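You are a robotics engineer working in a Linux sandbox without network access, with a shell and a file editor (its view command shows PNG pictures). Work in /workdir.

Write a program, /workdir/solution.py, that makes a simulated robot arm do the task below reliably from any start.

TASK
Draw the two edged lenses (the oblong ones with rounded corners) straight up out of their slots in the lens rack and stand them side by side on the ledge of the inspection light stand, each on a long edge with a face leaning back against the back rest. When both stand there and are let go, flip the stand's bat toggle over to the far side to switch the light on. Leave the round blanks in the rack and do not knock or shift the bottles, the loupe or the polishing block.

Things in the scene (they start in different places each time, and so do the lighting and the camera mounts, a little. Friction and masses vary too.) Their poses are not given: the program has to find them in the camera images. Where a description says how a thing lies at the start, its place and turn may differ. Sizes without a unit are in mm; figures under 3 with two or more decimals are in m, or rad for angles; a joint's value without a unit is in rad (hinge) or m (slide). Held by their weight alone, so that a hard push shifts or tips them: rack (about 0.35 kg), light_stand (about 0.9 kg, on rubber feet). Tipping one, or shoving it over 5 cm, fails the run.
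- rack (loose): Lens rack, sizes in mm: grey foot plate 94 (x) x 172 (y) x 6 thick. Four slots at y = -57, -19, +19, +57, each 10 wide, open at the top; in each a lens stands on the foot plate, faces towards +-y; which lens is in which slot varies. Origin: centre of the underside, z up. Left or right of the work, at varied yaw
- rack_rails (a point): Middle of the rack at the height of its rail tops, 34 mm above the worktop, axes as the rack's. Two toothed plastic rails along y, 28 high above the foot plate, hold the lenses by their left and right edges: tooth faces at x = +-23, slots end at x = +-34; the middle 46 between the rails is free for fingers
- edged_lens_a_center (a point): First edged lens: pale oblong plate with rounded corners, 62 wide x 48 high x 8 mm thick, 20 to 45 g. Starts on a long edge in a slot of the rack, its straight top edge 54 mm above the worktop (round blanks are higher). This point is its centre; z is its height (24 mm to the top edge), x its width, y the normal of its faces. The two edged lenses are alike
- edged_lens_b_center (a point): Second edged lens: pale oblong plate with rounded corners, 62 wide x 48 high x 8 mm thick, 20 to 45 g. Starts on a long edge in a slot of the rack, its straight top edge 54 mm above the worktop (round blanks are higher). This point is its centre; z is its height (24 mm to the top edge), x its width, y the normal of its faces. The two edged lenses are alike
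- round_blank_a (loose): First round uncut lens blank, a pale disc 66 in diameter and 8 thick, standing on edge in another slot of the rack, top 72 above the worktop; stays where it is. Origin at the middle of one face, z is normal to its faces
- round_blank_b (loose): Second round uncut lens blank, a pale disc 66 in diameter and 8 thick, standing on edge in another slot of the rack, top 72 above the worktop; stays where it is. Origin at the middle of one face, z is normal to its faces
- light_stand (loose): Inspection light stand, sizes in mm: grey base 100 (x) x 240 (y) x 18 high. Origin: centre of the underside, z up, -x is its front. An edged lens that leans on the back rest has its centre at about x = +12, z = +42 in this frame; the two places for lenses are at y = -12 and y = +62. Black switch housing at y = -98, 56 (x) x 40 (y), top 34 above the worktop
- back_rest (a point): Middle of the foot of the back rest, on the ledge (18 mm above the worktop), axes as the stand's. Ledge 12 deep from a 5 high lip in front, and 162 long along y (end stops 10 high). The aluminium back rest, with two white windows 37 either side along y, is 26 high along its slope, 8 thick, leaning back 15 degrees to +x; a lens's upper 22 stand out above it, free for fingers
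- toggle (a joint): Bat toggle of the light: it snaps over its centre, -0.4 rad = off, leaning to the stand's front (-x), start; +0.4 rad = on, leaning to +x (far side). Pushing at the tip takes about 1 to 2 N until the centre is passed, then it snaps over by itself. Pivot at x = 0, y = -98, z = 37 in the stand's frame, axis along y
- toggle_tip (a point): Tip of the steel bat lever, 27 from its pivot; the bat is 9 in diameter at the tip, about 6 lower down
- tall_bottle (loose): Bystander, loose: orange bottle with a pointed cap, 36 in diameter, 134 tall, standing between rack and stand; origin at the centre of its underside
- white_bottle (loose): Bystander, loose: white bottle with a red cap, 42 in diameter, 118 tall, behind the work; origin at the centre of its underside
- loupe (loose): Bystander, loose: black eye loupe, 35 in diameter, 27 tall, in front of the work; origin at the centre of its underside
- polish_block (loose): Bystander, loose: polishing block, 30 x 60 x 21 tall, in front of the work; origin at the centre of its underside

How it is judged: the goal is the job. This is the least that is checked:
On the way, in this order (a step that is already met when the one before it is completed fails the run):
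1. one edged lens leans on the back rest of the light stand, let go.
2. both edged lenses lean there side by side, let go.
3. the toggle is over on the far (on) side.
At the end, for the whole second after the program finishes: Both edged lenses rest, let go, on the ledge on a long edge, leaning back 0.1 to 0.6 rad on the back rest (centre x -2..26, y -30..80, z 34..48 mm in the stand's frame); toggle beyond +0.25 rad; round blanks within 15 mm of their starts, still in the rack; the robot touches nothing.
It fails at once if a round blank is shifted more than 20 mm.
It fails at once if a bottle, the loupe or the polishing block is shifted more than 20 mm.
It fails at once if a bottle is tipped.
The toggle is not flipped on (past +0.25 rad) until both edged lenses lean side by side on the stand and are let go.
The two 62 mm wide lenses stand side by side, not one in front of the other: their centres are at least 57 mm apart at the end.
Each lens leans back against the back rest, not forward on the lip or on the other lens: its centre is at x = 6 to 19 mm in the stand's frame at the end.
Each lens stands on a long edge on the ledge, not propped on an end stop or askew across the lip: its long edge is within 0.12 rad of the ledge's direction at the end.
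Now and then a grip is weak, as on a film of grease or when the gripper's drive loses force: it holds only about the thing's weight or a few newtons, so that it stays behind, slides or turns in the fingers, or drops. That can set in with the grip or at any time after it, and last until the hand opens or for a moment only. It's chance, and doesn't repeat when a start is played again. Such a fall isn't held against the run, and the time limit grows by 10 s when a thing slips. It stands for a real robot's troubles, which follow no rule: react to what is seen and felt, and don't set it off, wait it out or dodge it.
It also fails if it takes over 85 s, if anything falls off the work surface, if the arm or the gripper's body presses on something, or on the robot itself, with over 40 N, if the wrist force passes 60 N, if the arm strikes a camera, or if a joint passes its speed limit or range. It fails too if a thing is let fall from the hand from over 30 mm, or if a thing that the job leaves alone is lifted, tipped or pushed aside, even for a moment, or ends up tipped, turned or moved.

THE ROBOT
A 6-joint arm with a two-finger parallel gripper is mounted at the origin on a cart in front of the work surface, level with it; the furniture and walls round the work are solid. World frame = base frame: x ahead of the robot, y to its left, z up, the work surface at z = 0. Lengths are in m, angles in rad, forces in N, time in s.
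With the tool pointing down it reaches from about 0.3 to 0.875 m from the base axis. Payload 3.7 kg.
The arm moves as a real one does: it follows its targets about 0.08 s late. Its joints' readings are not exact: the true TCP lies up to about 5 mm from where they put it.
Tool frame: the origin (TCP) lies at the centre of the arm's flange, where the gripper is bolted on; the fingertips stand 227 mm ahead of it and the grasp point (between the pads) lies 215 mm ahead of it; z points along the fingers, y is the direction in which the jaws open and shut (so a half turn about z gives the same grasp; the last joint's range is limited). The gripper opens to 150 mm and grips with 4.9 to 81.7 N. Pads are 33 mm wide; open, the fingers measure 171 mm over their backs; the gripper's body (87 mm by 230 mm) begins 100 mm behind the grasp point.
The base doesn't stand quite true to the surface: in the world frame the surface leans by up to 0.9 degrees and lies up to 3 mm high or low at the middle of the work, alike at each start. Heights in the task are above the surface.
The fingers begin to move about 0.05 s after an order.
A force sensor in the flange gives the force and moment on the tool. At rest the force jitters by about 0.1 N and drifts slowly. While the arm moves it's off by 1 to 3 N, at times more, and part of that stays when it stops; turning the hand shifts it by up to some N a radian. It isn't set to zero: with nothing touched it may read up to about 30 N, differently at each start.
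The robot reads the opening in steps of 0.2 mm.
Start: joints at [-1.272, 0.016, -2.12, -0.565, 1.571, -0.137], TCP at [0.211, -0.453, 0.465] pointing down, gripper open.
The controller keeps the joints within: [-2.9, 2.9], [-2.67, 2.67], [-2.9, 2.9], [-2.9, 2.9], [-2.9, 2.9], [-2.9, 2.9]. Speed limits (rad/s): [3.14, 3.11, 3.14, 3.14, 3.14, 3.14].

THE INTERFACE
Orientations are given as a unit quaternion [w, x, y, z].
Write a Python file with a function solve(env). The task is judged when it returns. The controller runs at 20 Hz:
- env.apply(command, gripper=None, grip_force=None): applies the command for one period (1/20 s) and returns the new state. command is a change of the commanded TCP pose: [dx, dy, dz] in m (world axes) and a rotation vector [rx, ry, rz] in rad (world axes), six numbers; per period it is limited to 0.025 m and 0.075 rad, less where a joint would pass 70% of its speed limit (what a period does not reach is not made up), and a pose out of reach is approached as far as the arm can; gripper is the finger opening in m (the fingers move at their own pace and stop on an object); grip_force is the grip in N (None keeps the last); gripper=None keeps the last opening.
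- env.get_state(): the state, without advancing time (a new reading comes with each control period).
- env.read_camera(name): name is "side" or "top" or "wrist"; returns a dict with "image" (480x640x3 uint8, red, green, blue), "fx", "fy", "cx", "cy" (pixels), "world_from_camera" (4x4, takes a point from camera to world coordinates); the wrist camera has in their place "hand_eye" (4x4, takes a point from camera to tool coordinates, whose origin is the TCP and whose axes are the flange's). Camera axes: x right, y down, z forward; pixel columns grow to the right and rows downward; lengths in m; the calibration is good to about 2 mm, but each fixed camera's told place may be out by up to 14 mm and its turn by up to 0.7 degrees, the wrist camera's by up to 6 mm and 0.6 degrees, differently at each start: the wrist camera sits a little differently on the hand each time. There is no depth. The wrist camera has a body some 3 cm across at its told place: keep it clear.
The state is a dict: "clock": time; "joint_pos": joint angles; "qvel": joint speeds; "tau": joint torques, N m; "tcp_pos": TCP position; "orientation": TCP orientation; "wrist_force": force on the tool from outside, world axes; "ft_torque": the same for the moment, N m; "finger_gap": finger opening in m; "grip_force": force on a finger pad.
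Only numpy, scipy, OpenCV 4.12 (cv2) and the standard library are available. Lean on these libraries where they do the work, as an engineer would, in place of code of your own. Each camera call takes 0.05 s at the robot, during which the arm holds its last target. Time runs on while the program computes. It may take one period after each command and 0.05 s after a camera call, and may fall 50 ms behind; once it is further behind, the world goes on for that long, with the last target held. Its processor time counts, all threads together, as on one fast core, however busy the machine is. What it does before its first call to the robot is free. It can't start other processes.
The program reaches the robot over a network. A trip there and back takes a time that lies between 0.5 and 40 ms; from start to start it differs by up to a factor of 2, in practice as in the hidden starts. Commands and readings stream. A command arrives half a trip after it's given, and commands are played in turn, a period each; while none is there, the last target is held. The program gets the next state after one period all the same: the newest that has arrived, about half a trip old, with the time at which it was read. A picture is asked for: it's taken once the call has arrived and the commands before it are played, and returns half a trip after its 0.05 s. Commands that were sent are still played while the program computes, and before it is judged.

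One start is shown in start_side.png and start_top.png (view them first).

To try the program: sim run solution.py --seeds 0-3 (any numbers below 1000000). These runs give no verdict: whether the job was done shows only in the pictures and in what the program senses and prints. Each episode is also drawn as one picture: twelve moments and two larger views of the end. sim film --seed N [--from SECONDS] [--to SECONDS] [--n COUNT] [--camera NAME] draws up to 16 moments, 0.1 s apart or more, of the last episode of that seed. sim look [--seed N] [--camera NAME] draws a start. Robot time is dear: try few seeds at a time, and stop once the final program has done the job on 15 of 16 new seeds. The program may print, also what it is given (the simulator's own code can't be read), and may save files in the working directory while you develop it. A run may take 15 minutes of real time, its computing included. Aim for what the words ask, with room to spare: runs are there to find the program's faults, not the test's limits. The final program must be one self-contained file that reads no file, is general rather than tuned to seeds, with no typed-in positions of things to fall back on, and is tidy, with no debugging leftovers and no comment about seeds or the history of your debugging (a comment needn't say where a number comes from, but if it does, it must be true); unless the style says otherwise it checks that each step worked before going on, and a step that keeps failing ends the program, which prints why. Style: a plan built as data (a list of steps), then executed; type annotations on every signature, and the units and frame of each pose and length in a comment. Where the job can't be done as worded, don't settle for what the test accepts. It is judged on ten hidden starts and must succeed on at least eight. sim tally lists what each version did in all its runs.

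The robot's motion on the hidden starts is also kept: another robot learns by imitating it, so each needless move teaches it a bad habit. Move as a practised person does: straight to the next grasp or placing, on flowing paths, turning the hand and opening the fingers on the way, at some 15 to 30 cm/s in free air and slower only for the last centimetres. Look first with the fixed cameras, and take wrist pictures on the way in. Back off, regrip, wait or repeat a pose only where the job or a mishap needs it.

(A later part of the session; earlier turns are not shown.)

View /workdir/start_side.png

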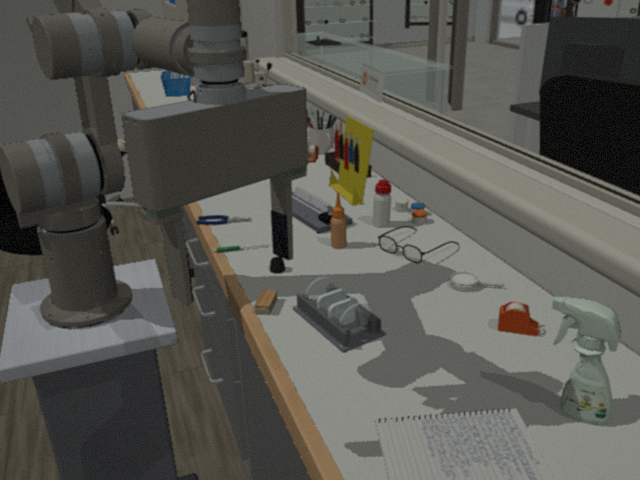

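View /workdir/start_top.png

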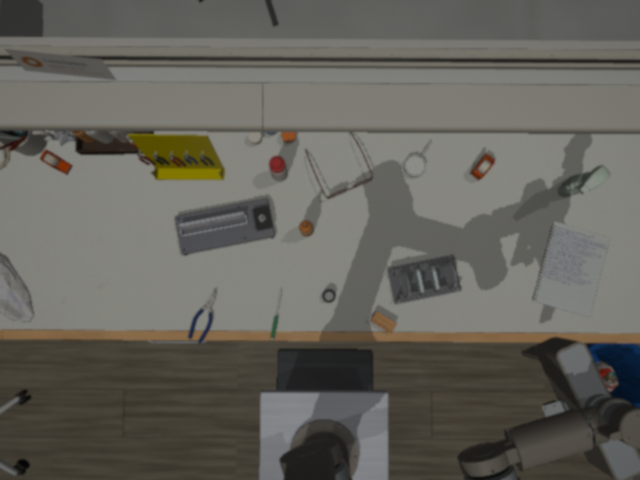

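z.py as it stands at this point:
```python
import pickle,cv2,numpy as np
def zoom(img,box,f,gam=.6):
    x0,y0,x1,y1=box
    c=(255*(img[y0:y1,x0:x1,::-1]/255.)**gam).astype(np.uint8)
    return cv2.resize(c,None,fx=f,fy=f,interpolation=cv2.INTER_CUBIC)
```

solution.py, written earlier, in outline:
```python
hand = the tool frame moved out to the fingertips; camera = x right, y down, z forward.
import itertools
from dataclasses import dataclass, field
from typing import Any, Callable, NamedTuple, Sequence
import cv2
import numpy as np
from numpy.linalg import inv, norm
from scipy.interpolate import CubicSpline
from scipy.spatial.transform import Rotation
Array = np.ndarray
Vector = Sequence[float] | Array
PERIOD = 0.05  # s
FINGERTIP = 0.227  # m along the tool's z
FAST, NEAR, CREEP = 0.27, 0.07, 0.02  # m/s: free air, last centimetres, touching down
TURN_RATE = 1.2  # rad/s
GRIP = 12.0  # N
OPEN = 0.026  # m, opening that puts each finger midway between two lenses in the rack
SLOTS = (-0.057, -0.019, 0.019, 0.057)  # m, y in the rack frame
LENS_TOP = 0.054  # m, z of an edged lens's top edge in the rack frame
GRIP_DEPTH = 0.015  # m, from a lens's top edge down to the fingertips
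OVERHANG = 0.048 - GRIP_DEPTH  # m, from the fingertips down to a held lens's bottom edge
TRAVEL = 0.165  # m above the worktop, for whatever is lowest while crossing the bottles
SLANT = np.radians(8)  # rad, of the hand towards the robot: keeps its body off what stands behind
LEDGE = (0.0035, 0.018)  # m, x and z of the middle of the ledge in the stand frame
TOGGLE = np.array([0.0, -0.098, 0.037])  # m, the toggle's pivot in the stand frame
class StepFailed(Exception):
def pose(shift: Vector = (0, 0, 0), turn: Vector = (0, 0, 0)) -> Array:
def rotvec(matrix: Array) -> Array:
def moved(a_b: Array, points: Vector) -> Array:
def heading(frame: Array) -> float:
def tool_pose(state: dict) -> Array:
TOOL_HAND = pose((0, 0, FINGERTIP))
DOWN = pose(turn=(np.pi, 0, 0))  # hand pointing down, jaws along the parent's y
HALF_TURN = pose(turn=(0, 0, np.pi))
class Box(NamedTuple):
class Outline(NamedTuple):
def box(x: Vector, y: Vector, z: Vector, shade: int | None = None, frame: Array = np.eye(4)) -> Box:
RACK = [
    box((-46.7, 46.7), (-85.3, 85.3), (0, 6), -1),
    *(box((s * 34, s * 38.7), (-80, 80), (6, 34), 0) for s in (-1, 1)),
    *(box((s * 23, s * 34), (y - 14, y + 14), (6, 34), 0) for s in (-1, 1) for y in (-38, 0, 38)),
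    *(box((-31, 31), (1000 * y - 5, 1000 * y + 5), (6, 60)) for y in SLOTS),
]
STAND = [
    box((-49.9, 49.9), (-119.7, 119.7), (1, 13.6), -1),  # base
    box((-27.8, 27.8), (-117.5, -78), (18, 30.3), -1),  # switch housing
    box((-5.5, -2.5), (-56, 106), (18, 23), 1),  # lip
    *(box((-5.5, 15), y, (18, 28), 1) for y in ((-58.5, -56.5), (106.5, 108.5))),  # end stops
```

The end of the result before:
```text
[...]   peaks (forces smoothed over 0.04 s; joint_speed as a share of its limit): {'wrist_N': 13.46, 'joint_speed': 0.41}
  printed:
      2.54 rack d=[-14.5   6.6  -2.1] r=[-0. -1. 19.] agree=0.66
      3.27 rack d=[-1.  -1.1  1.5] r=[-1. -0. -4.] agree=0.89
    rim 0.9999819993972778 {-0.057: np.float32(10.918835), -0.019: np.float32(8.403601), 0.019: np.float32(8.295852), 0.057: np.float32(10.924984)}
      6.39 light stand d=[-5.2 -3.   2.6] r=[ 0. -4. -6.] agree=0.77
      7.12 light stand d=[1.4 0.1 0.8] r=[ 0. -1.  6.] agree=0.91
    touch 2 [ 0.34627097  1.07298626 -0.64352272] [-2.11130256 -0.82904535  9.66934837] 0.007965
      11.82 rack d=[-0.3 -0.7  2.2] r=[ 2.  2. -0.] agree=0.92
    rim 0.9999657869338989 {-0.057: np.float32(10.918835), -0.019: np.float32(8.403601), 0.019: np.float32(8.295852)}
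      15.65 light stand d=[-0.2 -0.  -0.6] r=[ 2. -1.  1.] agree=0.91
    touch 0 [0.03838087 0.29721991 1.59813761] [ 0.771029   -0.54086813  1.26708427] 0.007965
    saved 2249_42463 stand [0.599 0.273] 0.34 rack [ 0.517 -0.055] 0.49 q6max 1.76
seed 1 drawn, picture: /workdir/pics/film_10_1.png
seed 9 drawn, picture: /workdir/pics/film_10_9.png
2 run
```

```bash
cd /workdir; cat > show.py <<'E'
import sys,pickle,cv2,numpy as np
from z import zoom
D=pickle.load(open(f'data/r_{sys.argv[1]}.pkl','rb'));ims=[]
for n,i,s,c in D['shots'][2:]:
    im=zoom(c['image'],(170,100,470,400),2,.7);cv2.putText(im,'%.2f'%s['clock'],(5,20),0,.7,(0,0,255),2);ims.append(im)
while len(ims)%4: ims.append(0*ims[0])
cv2.imwrite(sys.argv[2],cv2.resize(np.vstack([np.hstack(ims[i:i+4]) for i in range(0,len(ims),4)]),None,fx=.8,fy=.8,interpolation=cv2.INTER_AREA))
E
python3 show.py 9181_52251 m1.png; python3 show.py 2249_42463 m2.png; sim film --seed 1 --from 8.0 --to 10.2 --n 16 --camera wrist
```

View /workdir/m1.png

View /workdir/m2.png

View /workdir/pics/film_10_9.png

```text
picture: /workdir/pics/part_1_1.png
```

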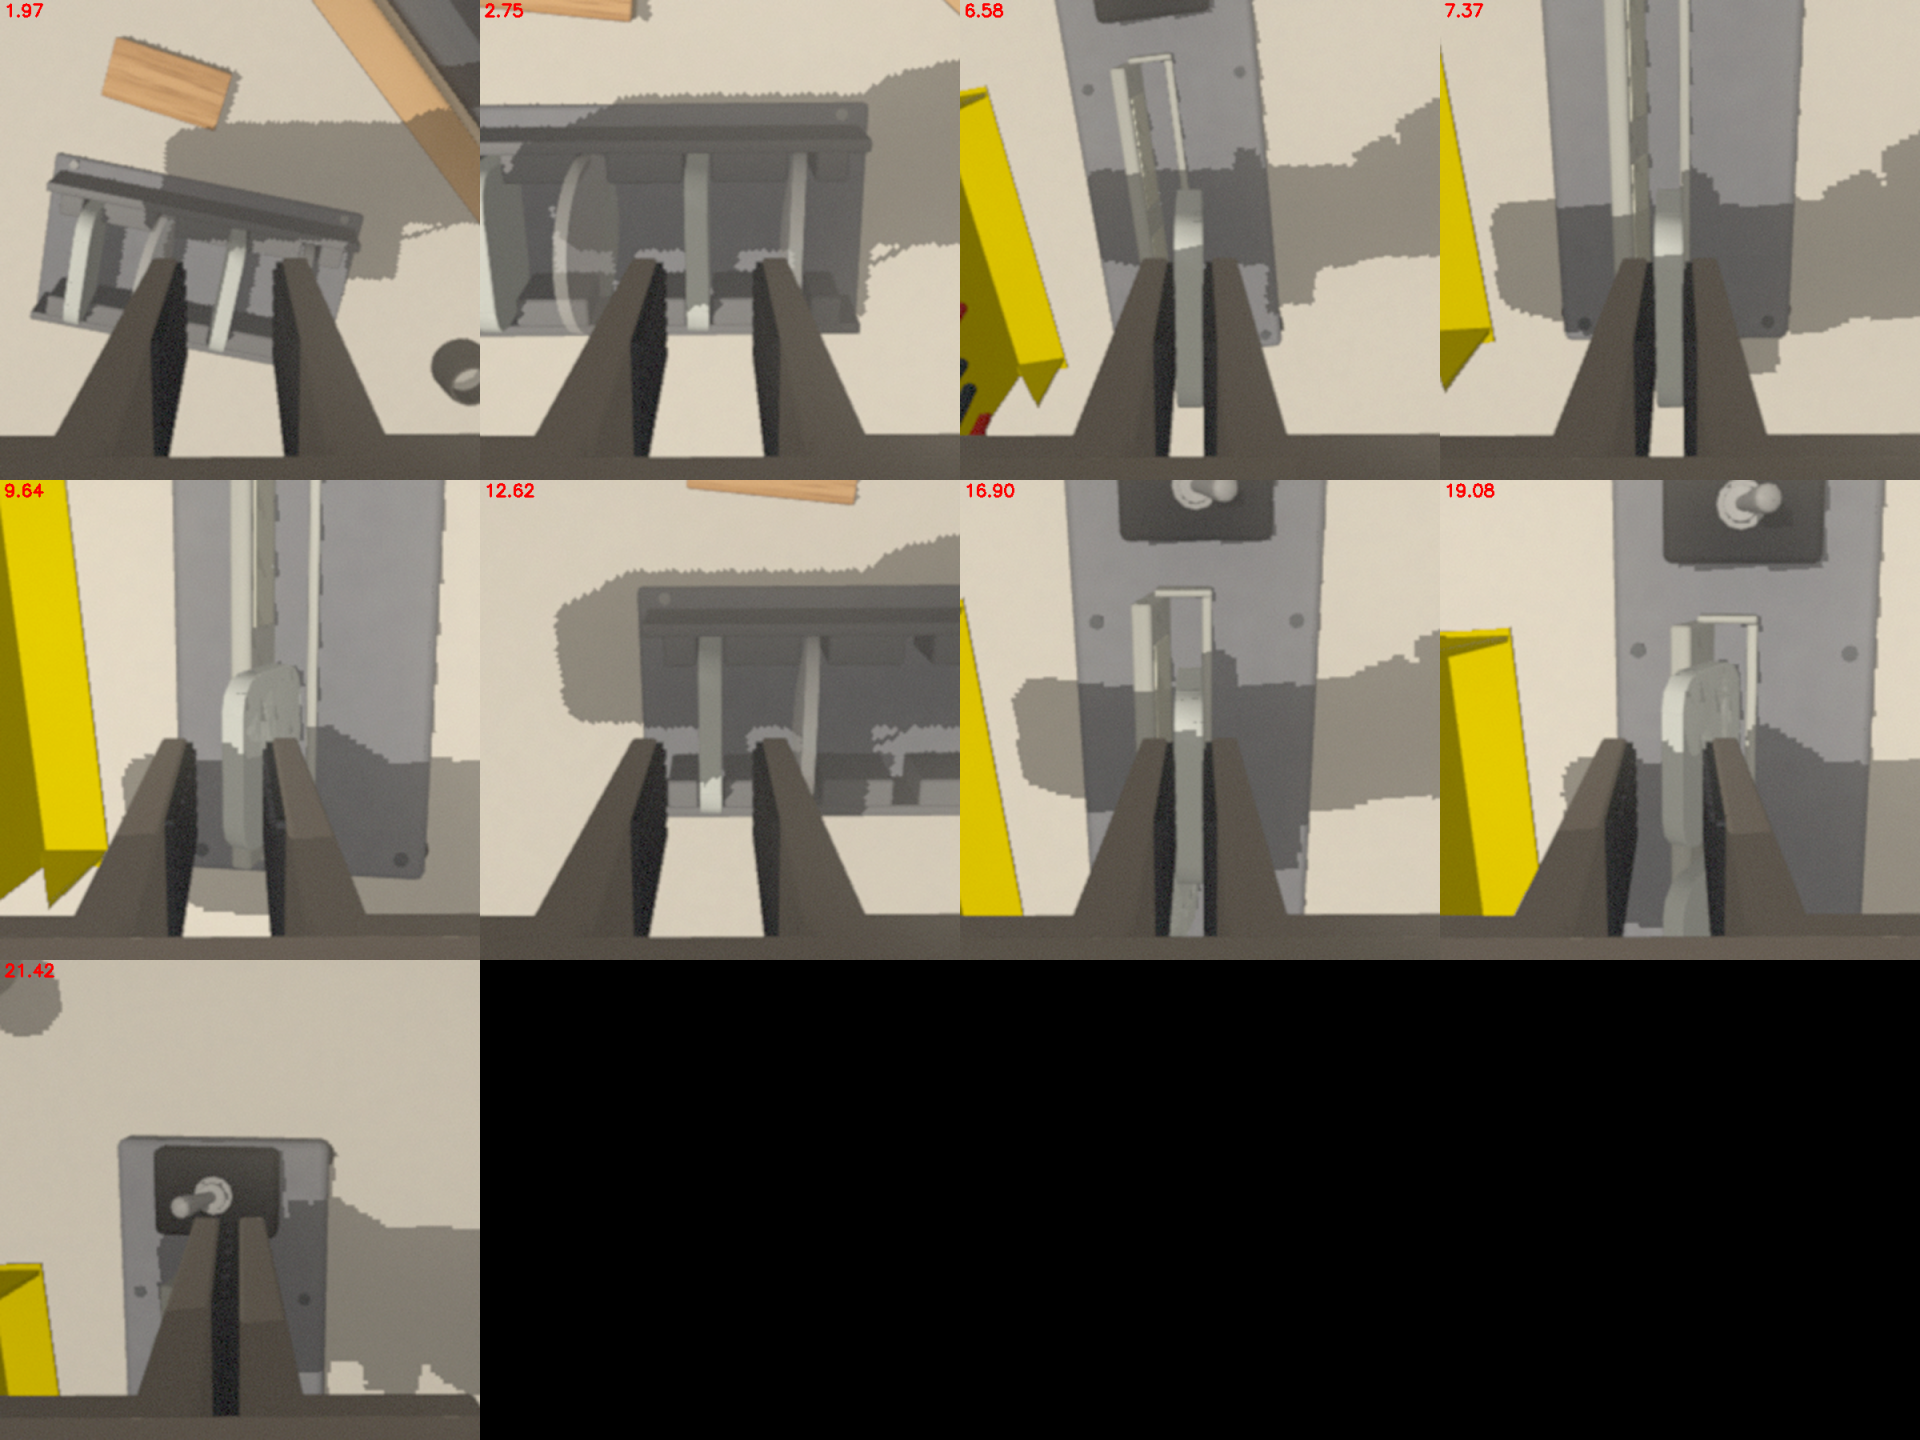

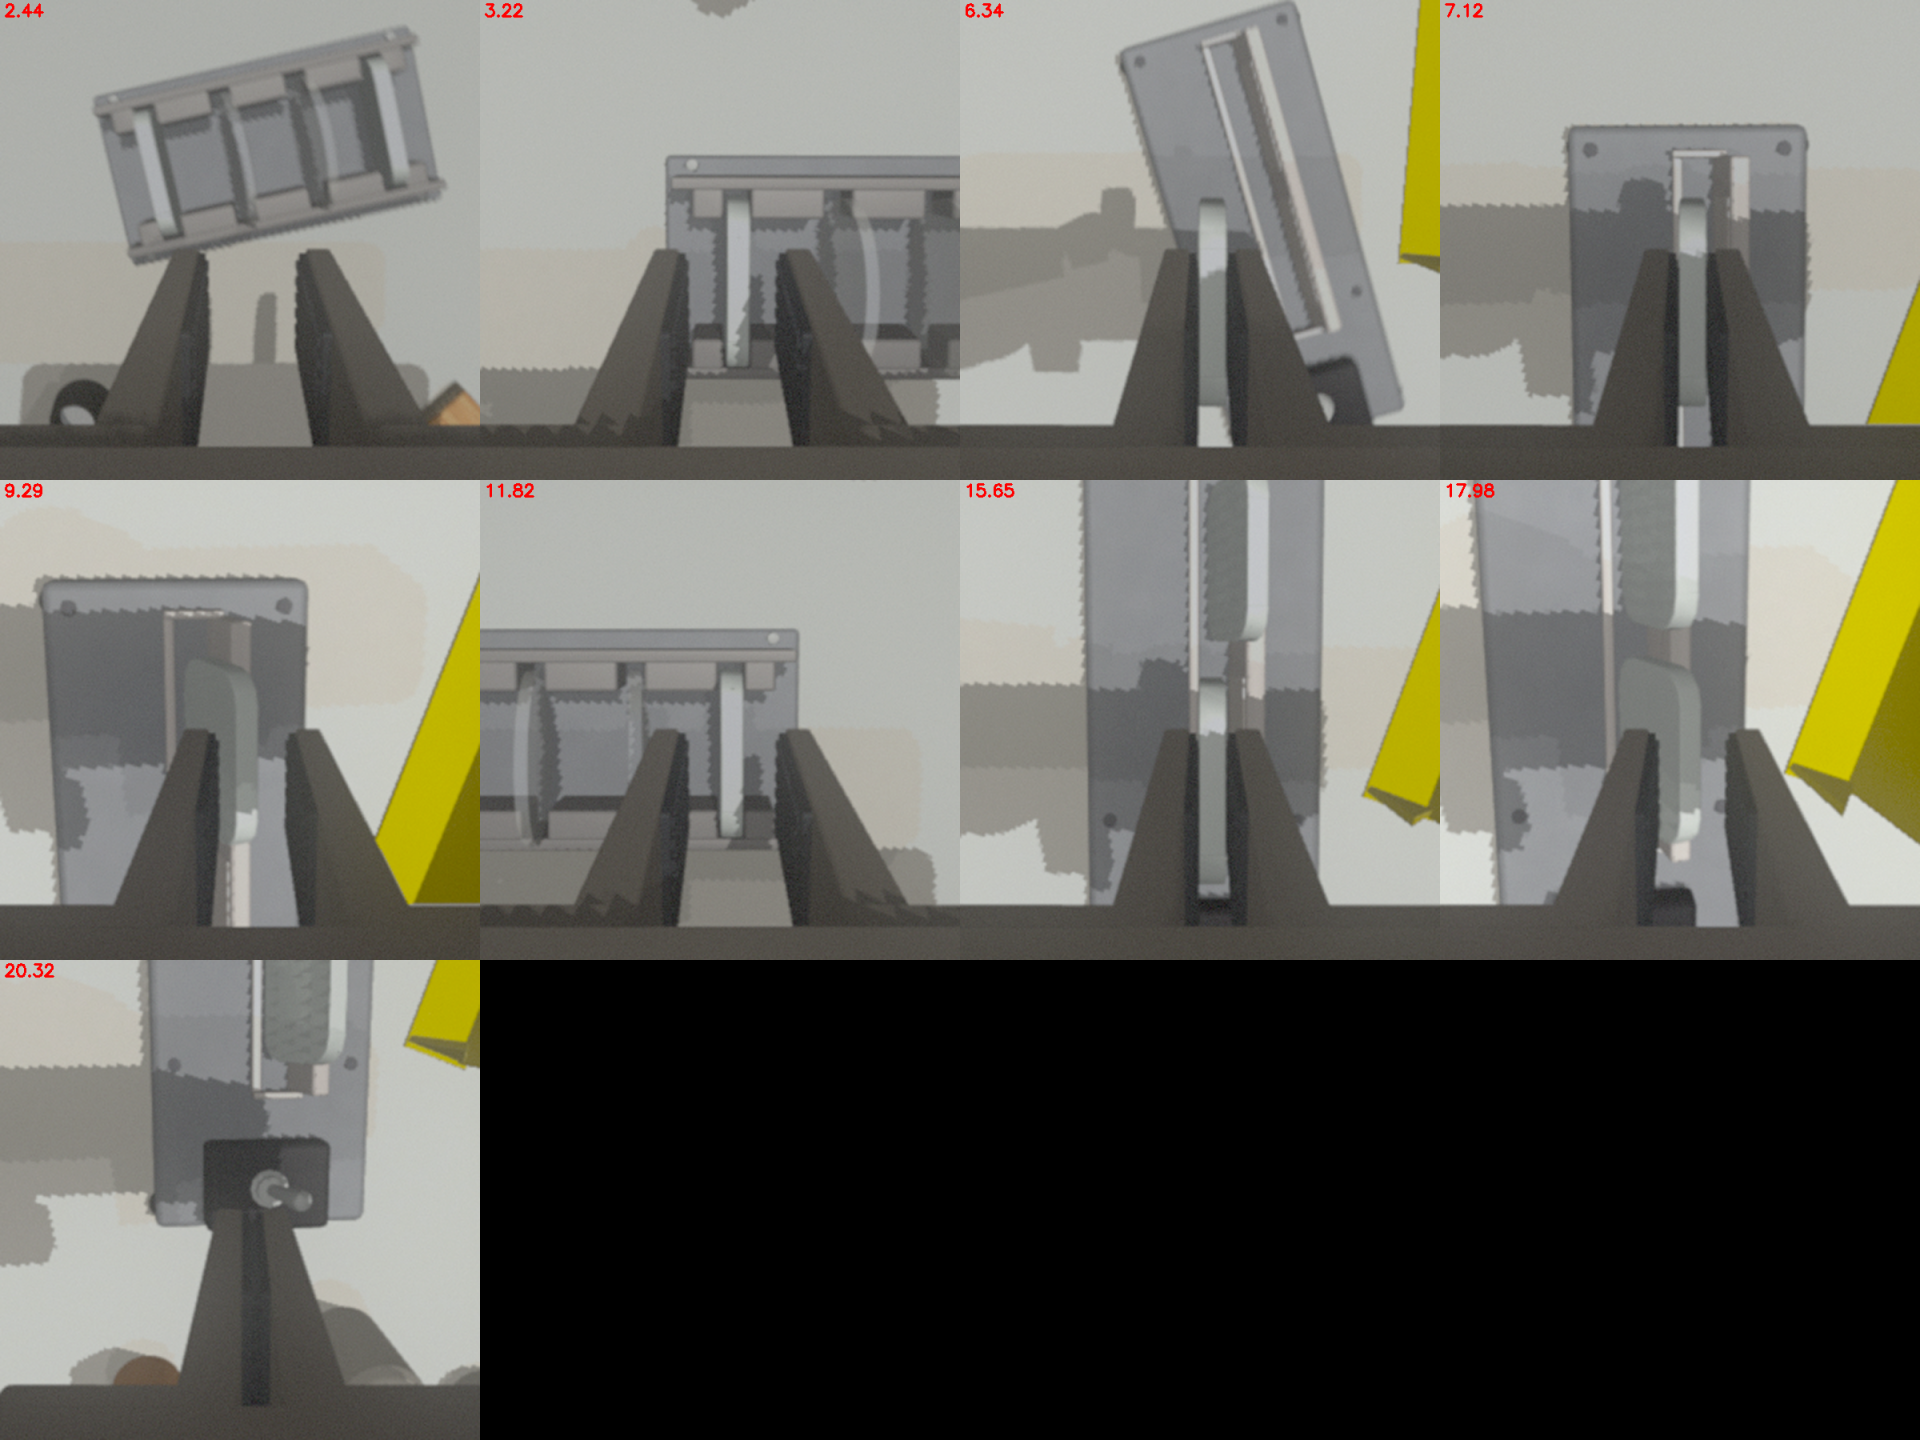

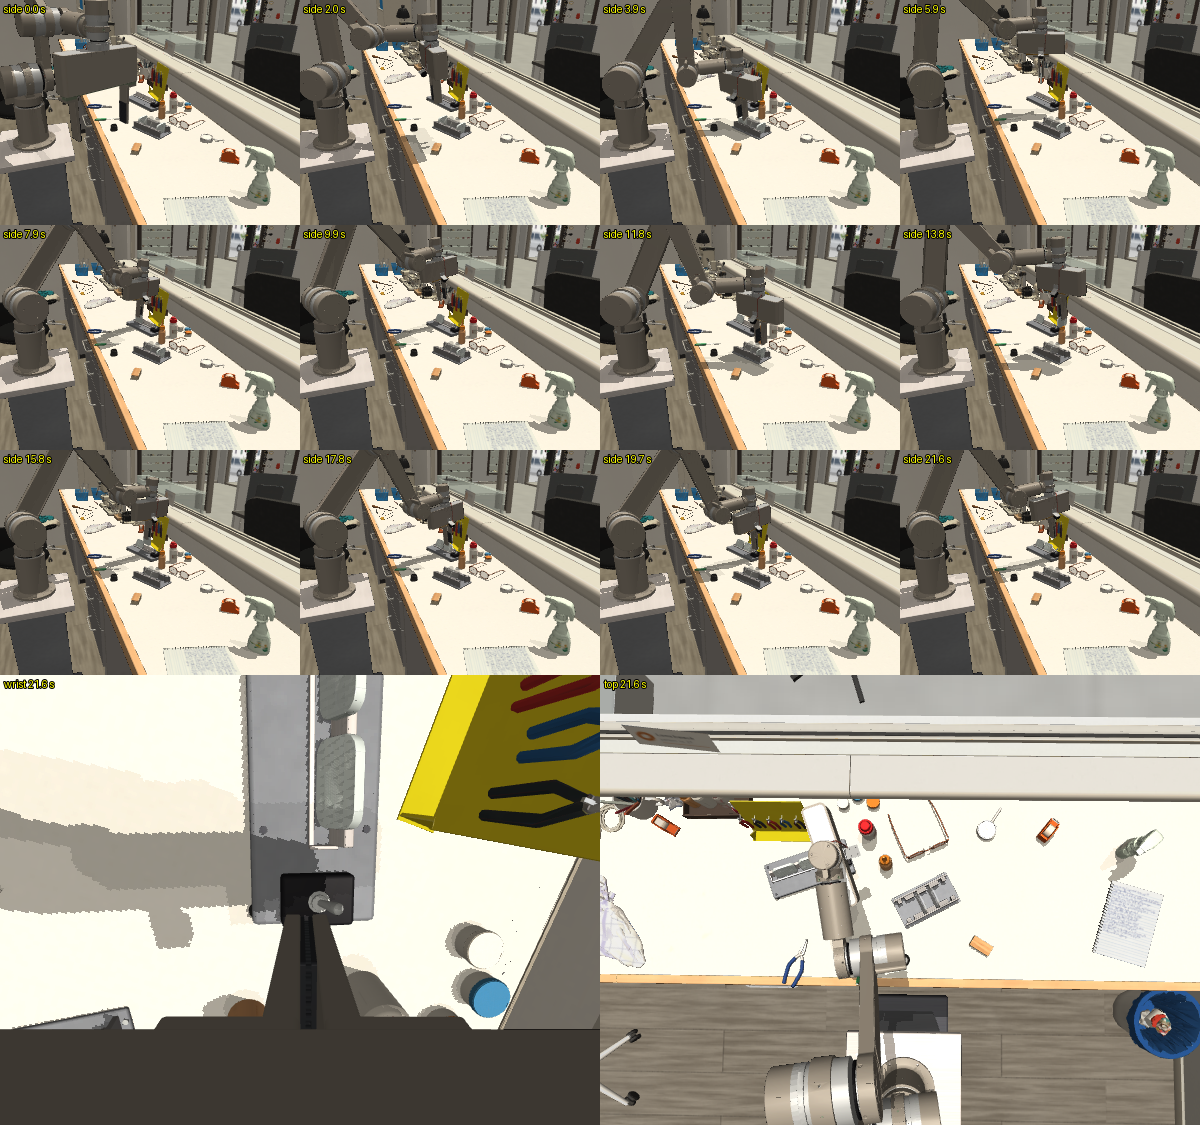

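```bash
cd /workdir; cat > tr.py <<'E'
import sys,pickle
from solution import *
np.set_printoptions(precision=1,suppress=True,linewidth=170,floatmode='fixed')
D=pickle.load(open(f'data/r_{sys.argv[1]}.pkl','rb'));S=inv(D[sys.argv[4] if len(sys.argv)>4 else 'stand']);p=None
for s,c,g,f in D['log']:
    h=(S@tool_pose(s)@TOOL_HAND)[:3,3]*1000
    if p is not None and float(sys.argv[2])<s['clock']<float(sys.argv[3]): print('%.2f'%s['clock'],h,'v %3.0f'%(norm(h-p[0])/(s['clock']-p[1]+1e-9)),'gap %.1f'%(s['finger_gap']*1000),'grip %.1f'%s['grip_force'],S[:3,:3]@s['wrist_force'])
    p=h,s['clock']
E
python3 tr.py 9181_52251 2.5 4.3 rack; echo; python3 tr.py 9181_52251 16.5 22
```

```text
2.52 [  3.4  26.7 127.3] v 255 gap 26.0 grip 0.0 [-5.2 -0.9 -0.5]
2.57 [  2.5  25.1 114.0] v 268 gap 26.0 grip 0.0 [-5.0 -1.3 -3.1]
2.62 [  1.5  24.0 101.4] v 254 gap 26.0 grip 0.0 [-4.4 -1.6 -1.9]
2.67 [ 0.6 23.3 90.7] v 215 gap 26.0 grip 0.0 [-5.5 -1.3 -2.6]
2.80 [-0.5 22.5 77.3] v 101 gap 26.0 grip 0.0 [-5.3 -0.5 -3.7]
2.85 [ 0.0 21.3 78.2] v  32 gap 26.0 grip 0.0 [-5.2 -1.0 -2.1]
2.90 [ 0.7 19.7 79.6] v  44 gap 26.0 grip 0.0 [-5.6 -0.5 -2.0]
2.95 [ 1.0 18.8 80.1] v  22 gap 26.0 grip 0.0 [-5.9 -0.6 -2.0]
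3.00 [ 1.1 18.3 79.8] v  12 gap 26.0 grip 0.0 [-6.0 -0.5 -1.7]
3.05 [ 1.2 17.9 78.3] v  30 gap 26.0 grip 0.0 [-5.3 -1.2 -1.4]
3.10 [ 1.2 17.7 75.5] v  58 gap 26.0 grip 0.0 [-5.6 -0.6 -1.5]
3.15 [ 1.0 17.7 71.3] v  84 gap 26.0 grip 0.0 [-4.6 -1.0 -1.3]
3.20 [ 0.8 17.8 66.2] v 102 gap 26.0 grip 0.0 [-4.7 -1.6 -2.0]
3.25 [ 0.6 18.0 60.6] v 111 gap 26.0 grip 0.0 [-4.3 -1.3 -2.9]
3.30 [ 0.3 18.3 55.1] v 111 gap 26.0 grip 0.0 [-5.8 -1.0 -2.2]
3.35 [ 0.1 18.5 49.8] v 106 gap 26.0 grip 0.0 [-6.2 -1.0 -2.5]
3.40 [-0.1 18.8 45.1] v  95 gap 26.0 grip 0.0 [-5.6 -1.4 -1.8]
3.45 [-0.4 19.1 41.3] v  76 gap 26.0 grip 0.0 [-5.1 -0.8 -2.1]
3.50 [-0.5 19.3 38.8] v  49 gap 26.0 grip 0.0 [-4.7 -1.0 -3.4]
3.55 [-0.5 19.3 37.8] v  21 gap 24.8 grip 0.0 [-4.0 -1.0 -3.1]
3.60 [-0.4 19.0 37.8] v   6 gap 18.8 grip 0.0 [-4.3 -1.2 -3.1]
3.65 [-0.3 18.8 38.1] v   7 gap 11.0 grip 0.0 [-4.6 -1.2 -2.7]
3.70 [-0.3 18.7 38.1] v   2 gap 8.0 grip 12.0 [-4.7 -1.3 -3.1]
3.75 [-0.3 18.7 38.2] v   1 gap 8.0 grip 12.0 [-4.4 -1.2 -3.2]
3.80 [-0.3 18.7 38.2] v   1 gap 8.0 grip 12.0 [-4.5 -1.0 -3.3]
3.85 [-0.3 18.6 38.3] v   2 gap 8.0 grip 12.0 [-4.4 -0.9 -3.5]
3.90 [-0.3 18.5 38.8] v  10 gap 8.0 grip 12.0 [-4.9 -0.9 -2.8]
3.95 [-0.6 19.2 39.6] v  21 gap 8.0 grip 12.0 [-5.1 -2.8 -4.3]
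4.00 [-0.9 20.0 41.6] v  44 gap 8.0 grip 12.0 [-5.2 -1.6 -4.5]
4.05 [-1.1 20.3 45.5] v  78 gap 8.0 grip 12.0 [-5.0 -1.5 -4.1]
4.10 [-1.0 20.2 50.9] v 108 gap 8.0 grip 12.0 [-5.2 -0.8 -4.1]
4.15 [-0.9 19.9 57.1] v 125 gap 8.0 grip 12.0 [-5.2 -1.2 -2.6]
4.20 [-0.7 19.6 63.6] v 129 gap 8.0 grip 12.0 [-5.9 -1.6 -2.9]
4.25 [-0.6 19.5 69.9] v 127 gap 8.0 grip 12.0 [-5.8 -1.4 -3.2]

16.52 [  4.9 -14.4 181.2] v 197 gap 8.0 grip 12.0 [-1.2 -3.8 -0.7]
16.57 [  5.5 -12.4 170.0] v 229 gap 8.0 grip 12.0 [-1.0 -4.6 -1.9]
16.62 [  5.3 -12.1 156.7] v 265 gap 8.0 grip 12.0 [ 0.2 -4.3 -1.7]
16.67 [  4.7 -12.4 142.6] v 282 gap 8.0 grip 12.0 [-1.0 -5.9 -2.1]
16.72 [  4.0 -12.7 128.9] v 276 gap 8.0 grip 12.0 [-0.9 -4.8 -2.9]
16.77 [  3.4 -12.9 116.3] v 252 gap 8.0 grip 12.0 [-0.3 -5.3 -3.4]
16.82 [  2.8 -13.2 105.7] v 211 gap 8.0 grip 12.0 [-0.9 -4.4 -4.2]
16.95 [  2.3 -13.5  92.6] v  99 gap 8.0 grip 12.0 [-1.2 -5.3 -3.6]
17.00 [  3.1 -13.2  93.1] v  21 gap 8.0 grip 12.0 [-1.0 -5.1 -2.2]
17.05 [  4.1 -12.8  93.8] v  26 gap 8.0 grip 12.0 [-0.4 -5.1 -1.7]
17.10 [  4.8 -12.5  93.6] v  16 gap 8.0 grip 12.0 [-0.7 -4.8 -2.0]
17.15 [  5.2 -12.4  92.2] v  28 gap 8.0 grip 12.0 [-0.4 -4.3 -1.6]
17.20 [  5.3 -12.3  89.6] v  53 gap 8.0 grip 12.0 [-0.6 -4.3 -2.3]
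17.25 [  5.0 -12.5  85.9] v  75 gap 8.0 grip 12.0 [-0.5 -5.1 -2.3]
17.30 [  4.5 -12.7  81.6] v  87 gap 8.0 grip 12.0 [-0.3 -5.5 -2.6]
17.35 [  4.0 -12.9  77.3] v  87 gap 8.0 grip 12.0 [-0.0 -5.2 -3.7]
17.40 [  3.8 -13.0  73.2] v  81 gap 8.0 grip 12.0 [-0.5 -5.6 -2.6]
17.45 [  3.7 -13.0  69.5] v  74 gap 8.0 grip 12.0 [-0.6 -4.6 -1.9]
17.50 [  3.7 -13.0  66.0] v  70 gap 8.0 grip 12.0 [-0.1 -5.1 -2.8]
17.55 [  3.6 -13.0  62.7] v  66 gap 8.0 grip 12.0 [-0.6 -4.6 -2.9]
17.60 [  3.5 -13.1  59.7] v  60 gap 8.0 grip 12.0 [-0.3 -4.7 -2.2]
17.65 [  3.4 -13.1  57.3] v  48 gap 8.0 grip 12.0 [-0.8 -5.4 -2.9]
17.70 [  3.4 -13.1  55.7] v  33 gap 8.0 grip 12.0 [-0.5 -4.4 -3.3]
17.75 [  3.5 -13.0  54.7] v  21 gap 8.0 grip 12.0 [-0.4 -4.5 -2.4]
17.80 [  3.6 -12.9  54.0] v  14 gap 8.0 grip 12.0 [-0.9 -4.3 -2.1]
17.85 [  3.8 -12.7  53.3] v  13 gap 8.0 grip 12.0 [-0.1 -4.2 -1.9]
17.90 [  3.8 -12.6  52.6] v  16 gap 8.0 grip 12.0 [-0.3 -4.4 -2.1]
17.95 [  3.9 -12.5  51.7] v  17 gap 8.0 grip 12.0 [-3.0 -6.2  7.6]
18.00 [  4.6 -12.2  51.7] v  15 gap 8.0 grip 12.0 [-2.7 -6.4  8.6]
18.05 [  4.6 -12.2  51.3] v  10 gap 9.2 grip 0.0 [-1.4 -5.1 -3.2]
18.10 [  4.2 -12.4  50.4] v  19 gap 14.9 grip 0.0 [-0.4 -5.2 -2.8]
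18.15 [  3.9 -12.5  49.9] v  12 gap 18.2 grip 0.0 [-0.3 -5.4 -2.3]
18.20 [  3.8 -12.4  49.7] v   5 gap 19.5 grip 0.0 [-0.1 -5.5 -1.7]
18.25 [  3.8 -12.6  49.5] v   6 gap 19.8 grip 0.0 [ 0.1 -5.6 -1.8]
18.30 [  4.6 -13.1  49.6] v  19 gap 20.0 grip 0.0 [ 0.1 -5.5 -2.2]
18.35 [  6.3 -13.4  50.1] v  35 gap 20.0 grip 0.0 [-0.3 -5.2 -1.6]
18.40 [  8.3 -13.5  50.7] v  43 gap 20.0 grip 0.0 [-0.1 -5.5 -2.1]
18.45 [ 10.6 -13.4  51.2] v  46 gap 20.0 grip 0.0 [-1.6 -5.2 -1.8]
18.50 [ 12.8 -13.0  51.6] v  45 gap 20.0 grip 0.0 [-1.4 -4.7 -1.3]
18.55 [ 14.5 -12.6  51.8] v  37 gap 20.0 grip 0.0 [-1.1 -4.8 -1.4]
18.60 [ 15.8 -12.2  51.7] v  26 gap 20.0 grip 0.0 [-1.2 -4.4 -1.9]
18.65 [ 16.4 -11.8  51.5] v  16 gap 20.0 grip 0.0 [-0.9 -4.3 -1.8]
18.70 [ 16.8 -11.7  51.3] v   9 gap 20.0 grip 0.0 [-0.8 -4.4 -1.7]
18.75 [ 17.2 -11.9  51.5] v  10 gap 20.0 grip 0.0 [-0.7 -5.1 -1.5]
18.80 [ 17.7 -12.1  52.2] v  16 gap 20.0 grip 0.0 [-0.2 -4.8 -2.3]
18.85 [ 17.5 -12.3  54.1] v  38 gap 20.0 grip 0.0 [-0.1 -4.7 -2.7]
18.90 [ 17.1 -12.7  58.5] v  90 gap 20.0 grip 0.0 [-0.7 -5.6 -3.1]
18.95 [ 17.1 -12.9  66.4] v 158 gap 20.0 grip 0.0 [-0.3 -5.1 -3.8]
19.00 [ 17.8 -12.6  76.7] v 206 gap 20.0 grip 0.0 [-1.3 -4.4 -2.8]
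19.13 [ 20.9 -11.1  97.7] v 160 gap 20.0 grip 0.0 [-0.7 -5.1  0.4]
19.18 [ 20.4 -11.4  98.1] v  14 gap 18.8 grip 0.0 [-1.5 -4.9 -1.4]
19.23 [ 19.5 -12.3  97.6] v  28 gap 12.7 grip 0.0 [-0.0 -4.8 -2.1]
19.28 [ 18.3 -13.9  97.1] v  42 gap 5.5 grip 0.0 [ 0.7 -3.9 -2.3]
19.33 [ 16.1 -17.1  96.4] v  78 gap 1.9 grip 0.0 [ 0.3 -3.9 -1.7]
19.38 [ 12.7 -22.4  95.8] v 125 gap 0.7 grip 0.0 [ 0.7 -3.7 -1.9]
19.43 [  7.8 -29.8  94.9] v 179 gap 0.5 grip 0.0 [-0.1 -3.7 -1.7]
19.48 [  1.7 -39.2  93.9] v 224 gap 0.5 grip 0.0 [-0.5 -4.8 -1.8]
19.53 [ -5.1 -49.7  92.9] v 252 gap 0.5 grip 0.0 [-0.3 -5.1 -2.3]
19.58 [-12.2 -60.6  92.0] v 261 gap 0.5 grip 0.0 [-0.9 -5.3 -1.8]
19.63 [-19.1 -71.2  91.1] v 254 gap 0.5 grip 0.0 [-1.3 -5.0 -1.8]
19.68 [-25.3 -80.9  90.3] v 230 gap 0.5 grip 0.0 [-2.7 -6.3 -1.5]
19.73 [-30.3 -88.8  89.3] v 188 gap 0.5 grip 0.0 [-1.8 -6.1 -1.4]
19.78 [-33.7 -94.4  87.8] v 135 gap 0.5 grip 0.0 [-0.7 -6.7 -0.9]
19.83 [-35.3 -97.7  85.4] v  87 gap 0.5 grip 0.0 [-1.0 -5.8 -1.0]
19.88 [-35.7 -99.0  81.2] v  87 gap 0.5 grip 0.0 [-1.0 -5.5 -0.7]
19.93 [-35.7 -99.3  75.2] v 120 gap 0.5 grip 0.0 [-0.9 -5.2 -1.0]
19.98 [-36.0 -99.4  68.3] v 139 gap 0.5 grip 0.0 [-1.5 -4.6 -1.6]
20.03 [-36.5 -99.6  61.8] v 131 gap 0.5 grip 0.0 [-1.4 -4.9 -2.1]
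20.08 [-36.8 -99.7  56.9] v  96 gap 0.5 grip 0.0 [-1.4 -4.7 -2.3]
20.13 [-36.7 -99.7  54.2] v  55 gap 0.5 grip 0.0 [-1.5 -4.2 -2.4]
20.18 [-35.2 -99.4  53.8] v  33 gap 0.5 grip 0.0 [-1.6 -4.9 -2.2]
20.23 [-32.0 -98.9  55.1] v  69 gap 0.5 grip 0.0 [-1.4 -4.1 -2.1]
20.28 [-28.7 -98.5  56.3] v  71 gap 0.5 grip 0.0 [-1.2 -4.5 -1.8]
20.33 [-25.6 -98.3  57.0] v  63 gap 0.5 grip 0.0 [-1.0 -4.5 -2.3]
20.38 [-23.0 -98.3  57.2] v  54 gap 0.5 grip 0.0 [-0.1 -4.5 -1.4]
20.43 [-20.7 -98.2  57.0] v  46 gap 0.5 grip 4.3 [-5.9 -5.2  3.7]
20.48 [-17.9 -98.1  57.6] v  58 gap 0.5 grip 8.4 [-8.4 -8.3 13.3]
20.53 [-14.5 -98.1  58.5] v  69 gap 0.5 grip 6.8 [-4.5 -7.6 12.6]
20.58 [-11.5 -98.1  59.1] v  62 gap 0.5 grip 5.4 [-2.3 -8.1  9.7]
20.63 [ -9.0 -98.2  59.3] v  50 gap 0.5 grip 4.3 [-0.8 -7.3  7.7]
20.68 [ -7.2 -98.2  59.3] v  36 gap 0.5 grip 3.7 [-0.1 -6.5  7.0]
20.73 [ -6.2 -98.2  59.2] v  20 gap 0.5 grip 3.6 [ 0.3 -6.0  6.7]
20.78 [ -5.9 -98.3  59.1] v   6 gap 0.5 grip 3.6 [ 0.3 -6.2  6.6]
20.83 [ -6.1 -98.3  59.1] v   4 gap 0.5 grip 4.1 [ 0.5 -5.7  7.2]
20.88 [ -6.9 -98.4  59.6] v  19 gap 0.5 grip 1.5 [ 0.2 -4.8  1.0]
20.93 [ -9.0 -99.0  61.0] v  52 gap 0.5 grip 0.0 [-0.2 -5.0 -3.0]
20.98 [-11.6 -99.7  65.1] v  99 gap 0.5 grip 0.0 [-0.1 -5.0 -3.6]
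21.03 [-14.0 -99.9  72.9] v 163 gap 0.5 grip 0.0 [-1.1 -4.8 -3.9]
21.08 [-16.1 -99.9  83.6] v 219 gap 0.5 grip 0.0 [-1.0 -5.3 -3.3]
21.13 [-18.0 -99.6  96.0] v 251 gap 0.5 grip 0.0 [-0.8 -4.0 -2.7]
21.18 [-20.0 -99.3 108.1] v 245 gap 0.5 grip 0.0 [-1.0 -4.6 -2.3]
21.23 [-21.5 -99.1 118.5] v 209 gap 0.5 grip 0.0 [-2.1 -4.5 -1.0]
21.28 [-22.4 -98.9 126.2] v 155 gap 0.5 grip 0.0 [-0.7 -4.4 -1.1]
21.33 [-23.0 -98.7 130.7] v  92 gap 0.5 grip 0.0 [-1.0 -4.5 -0.4]
```

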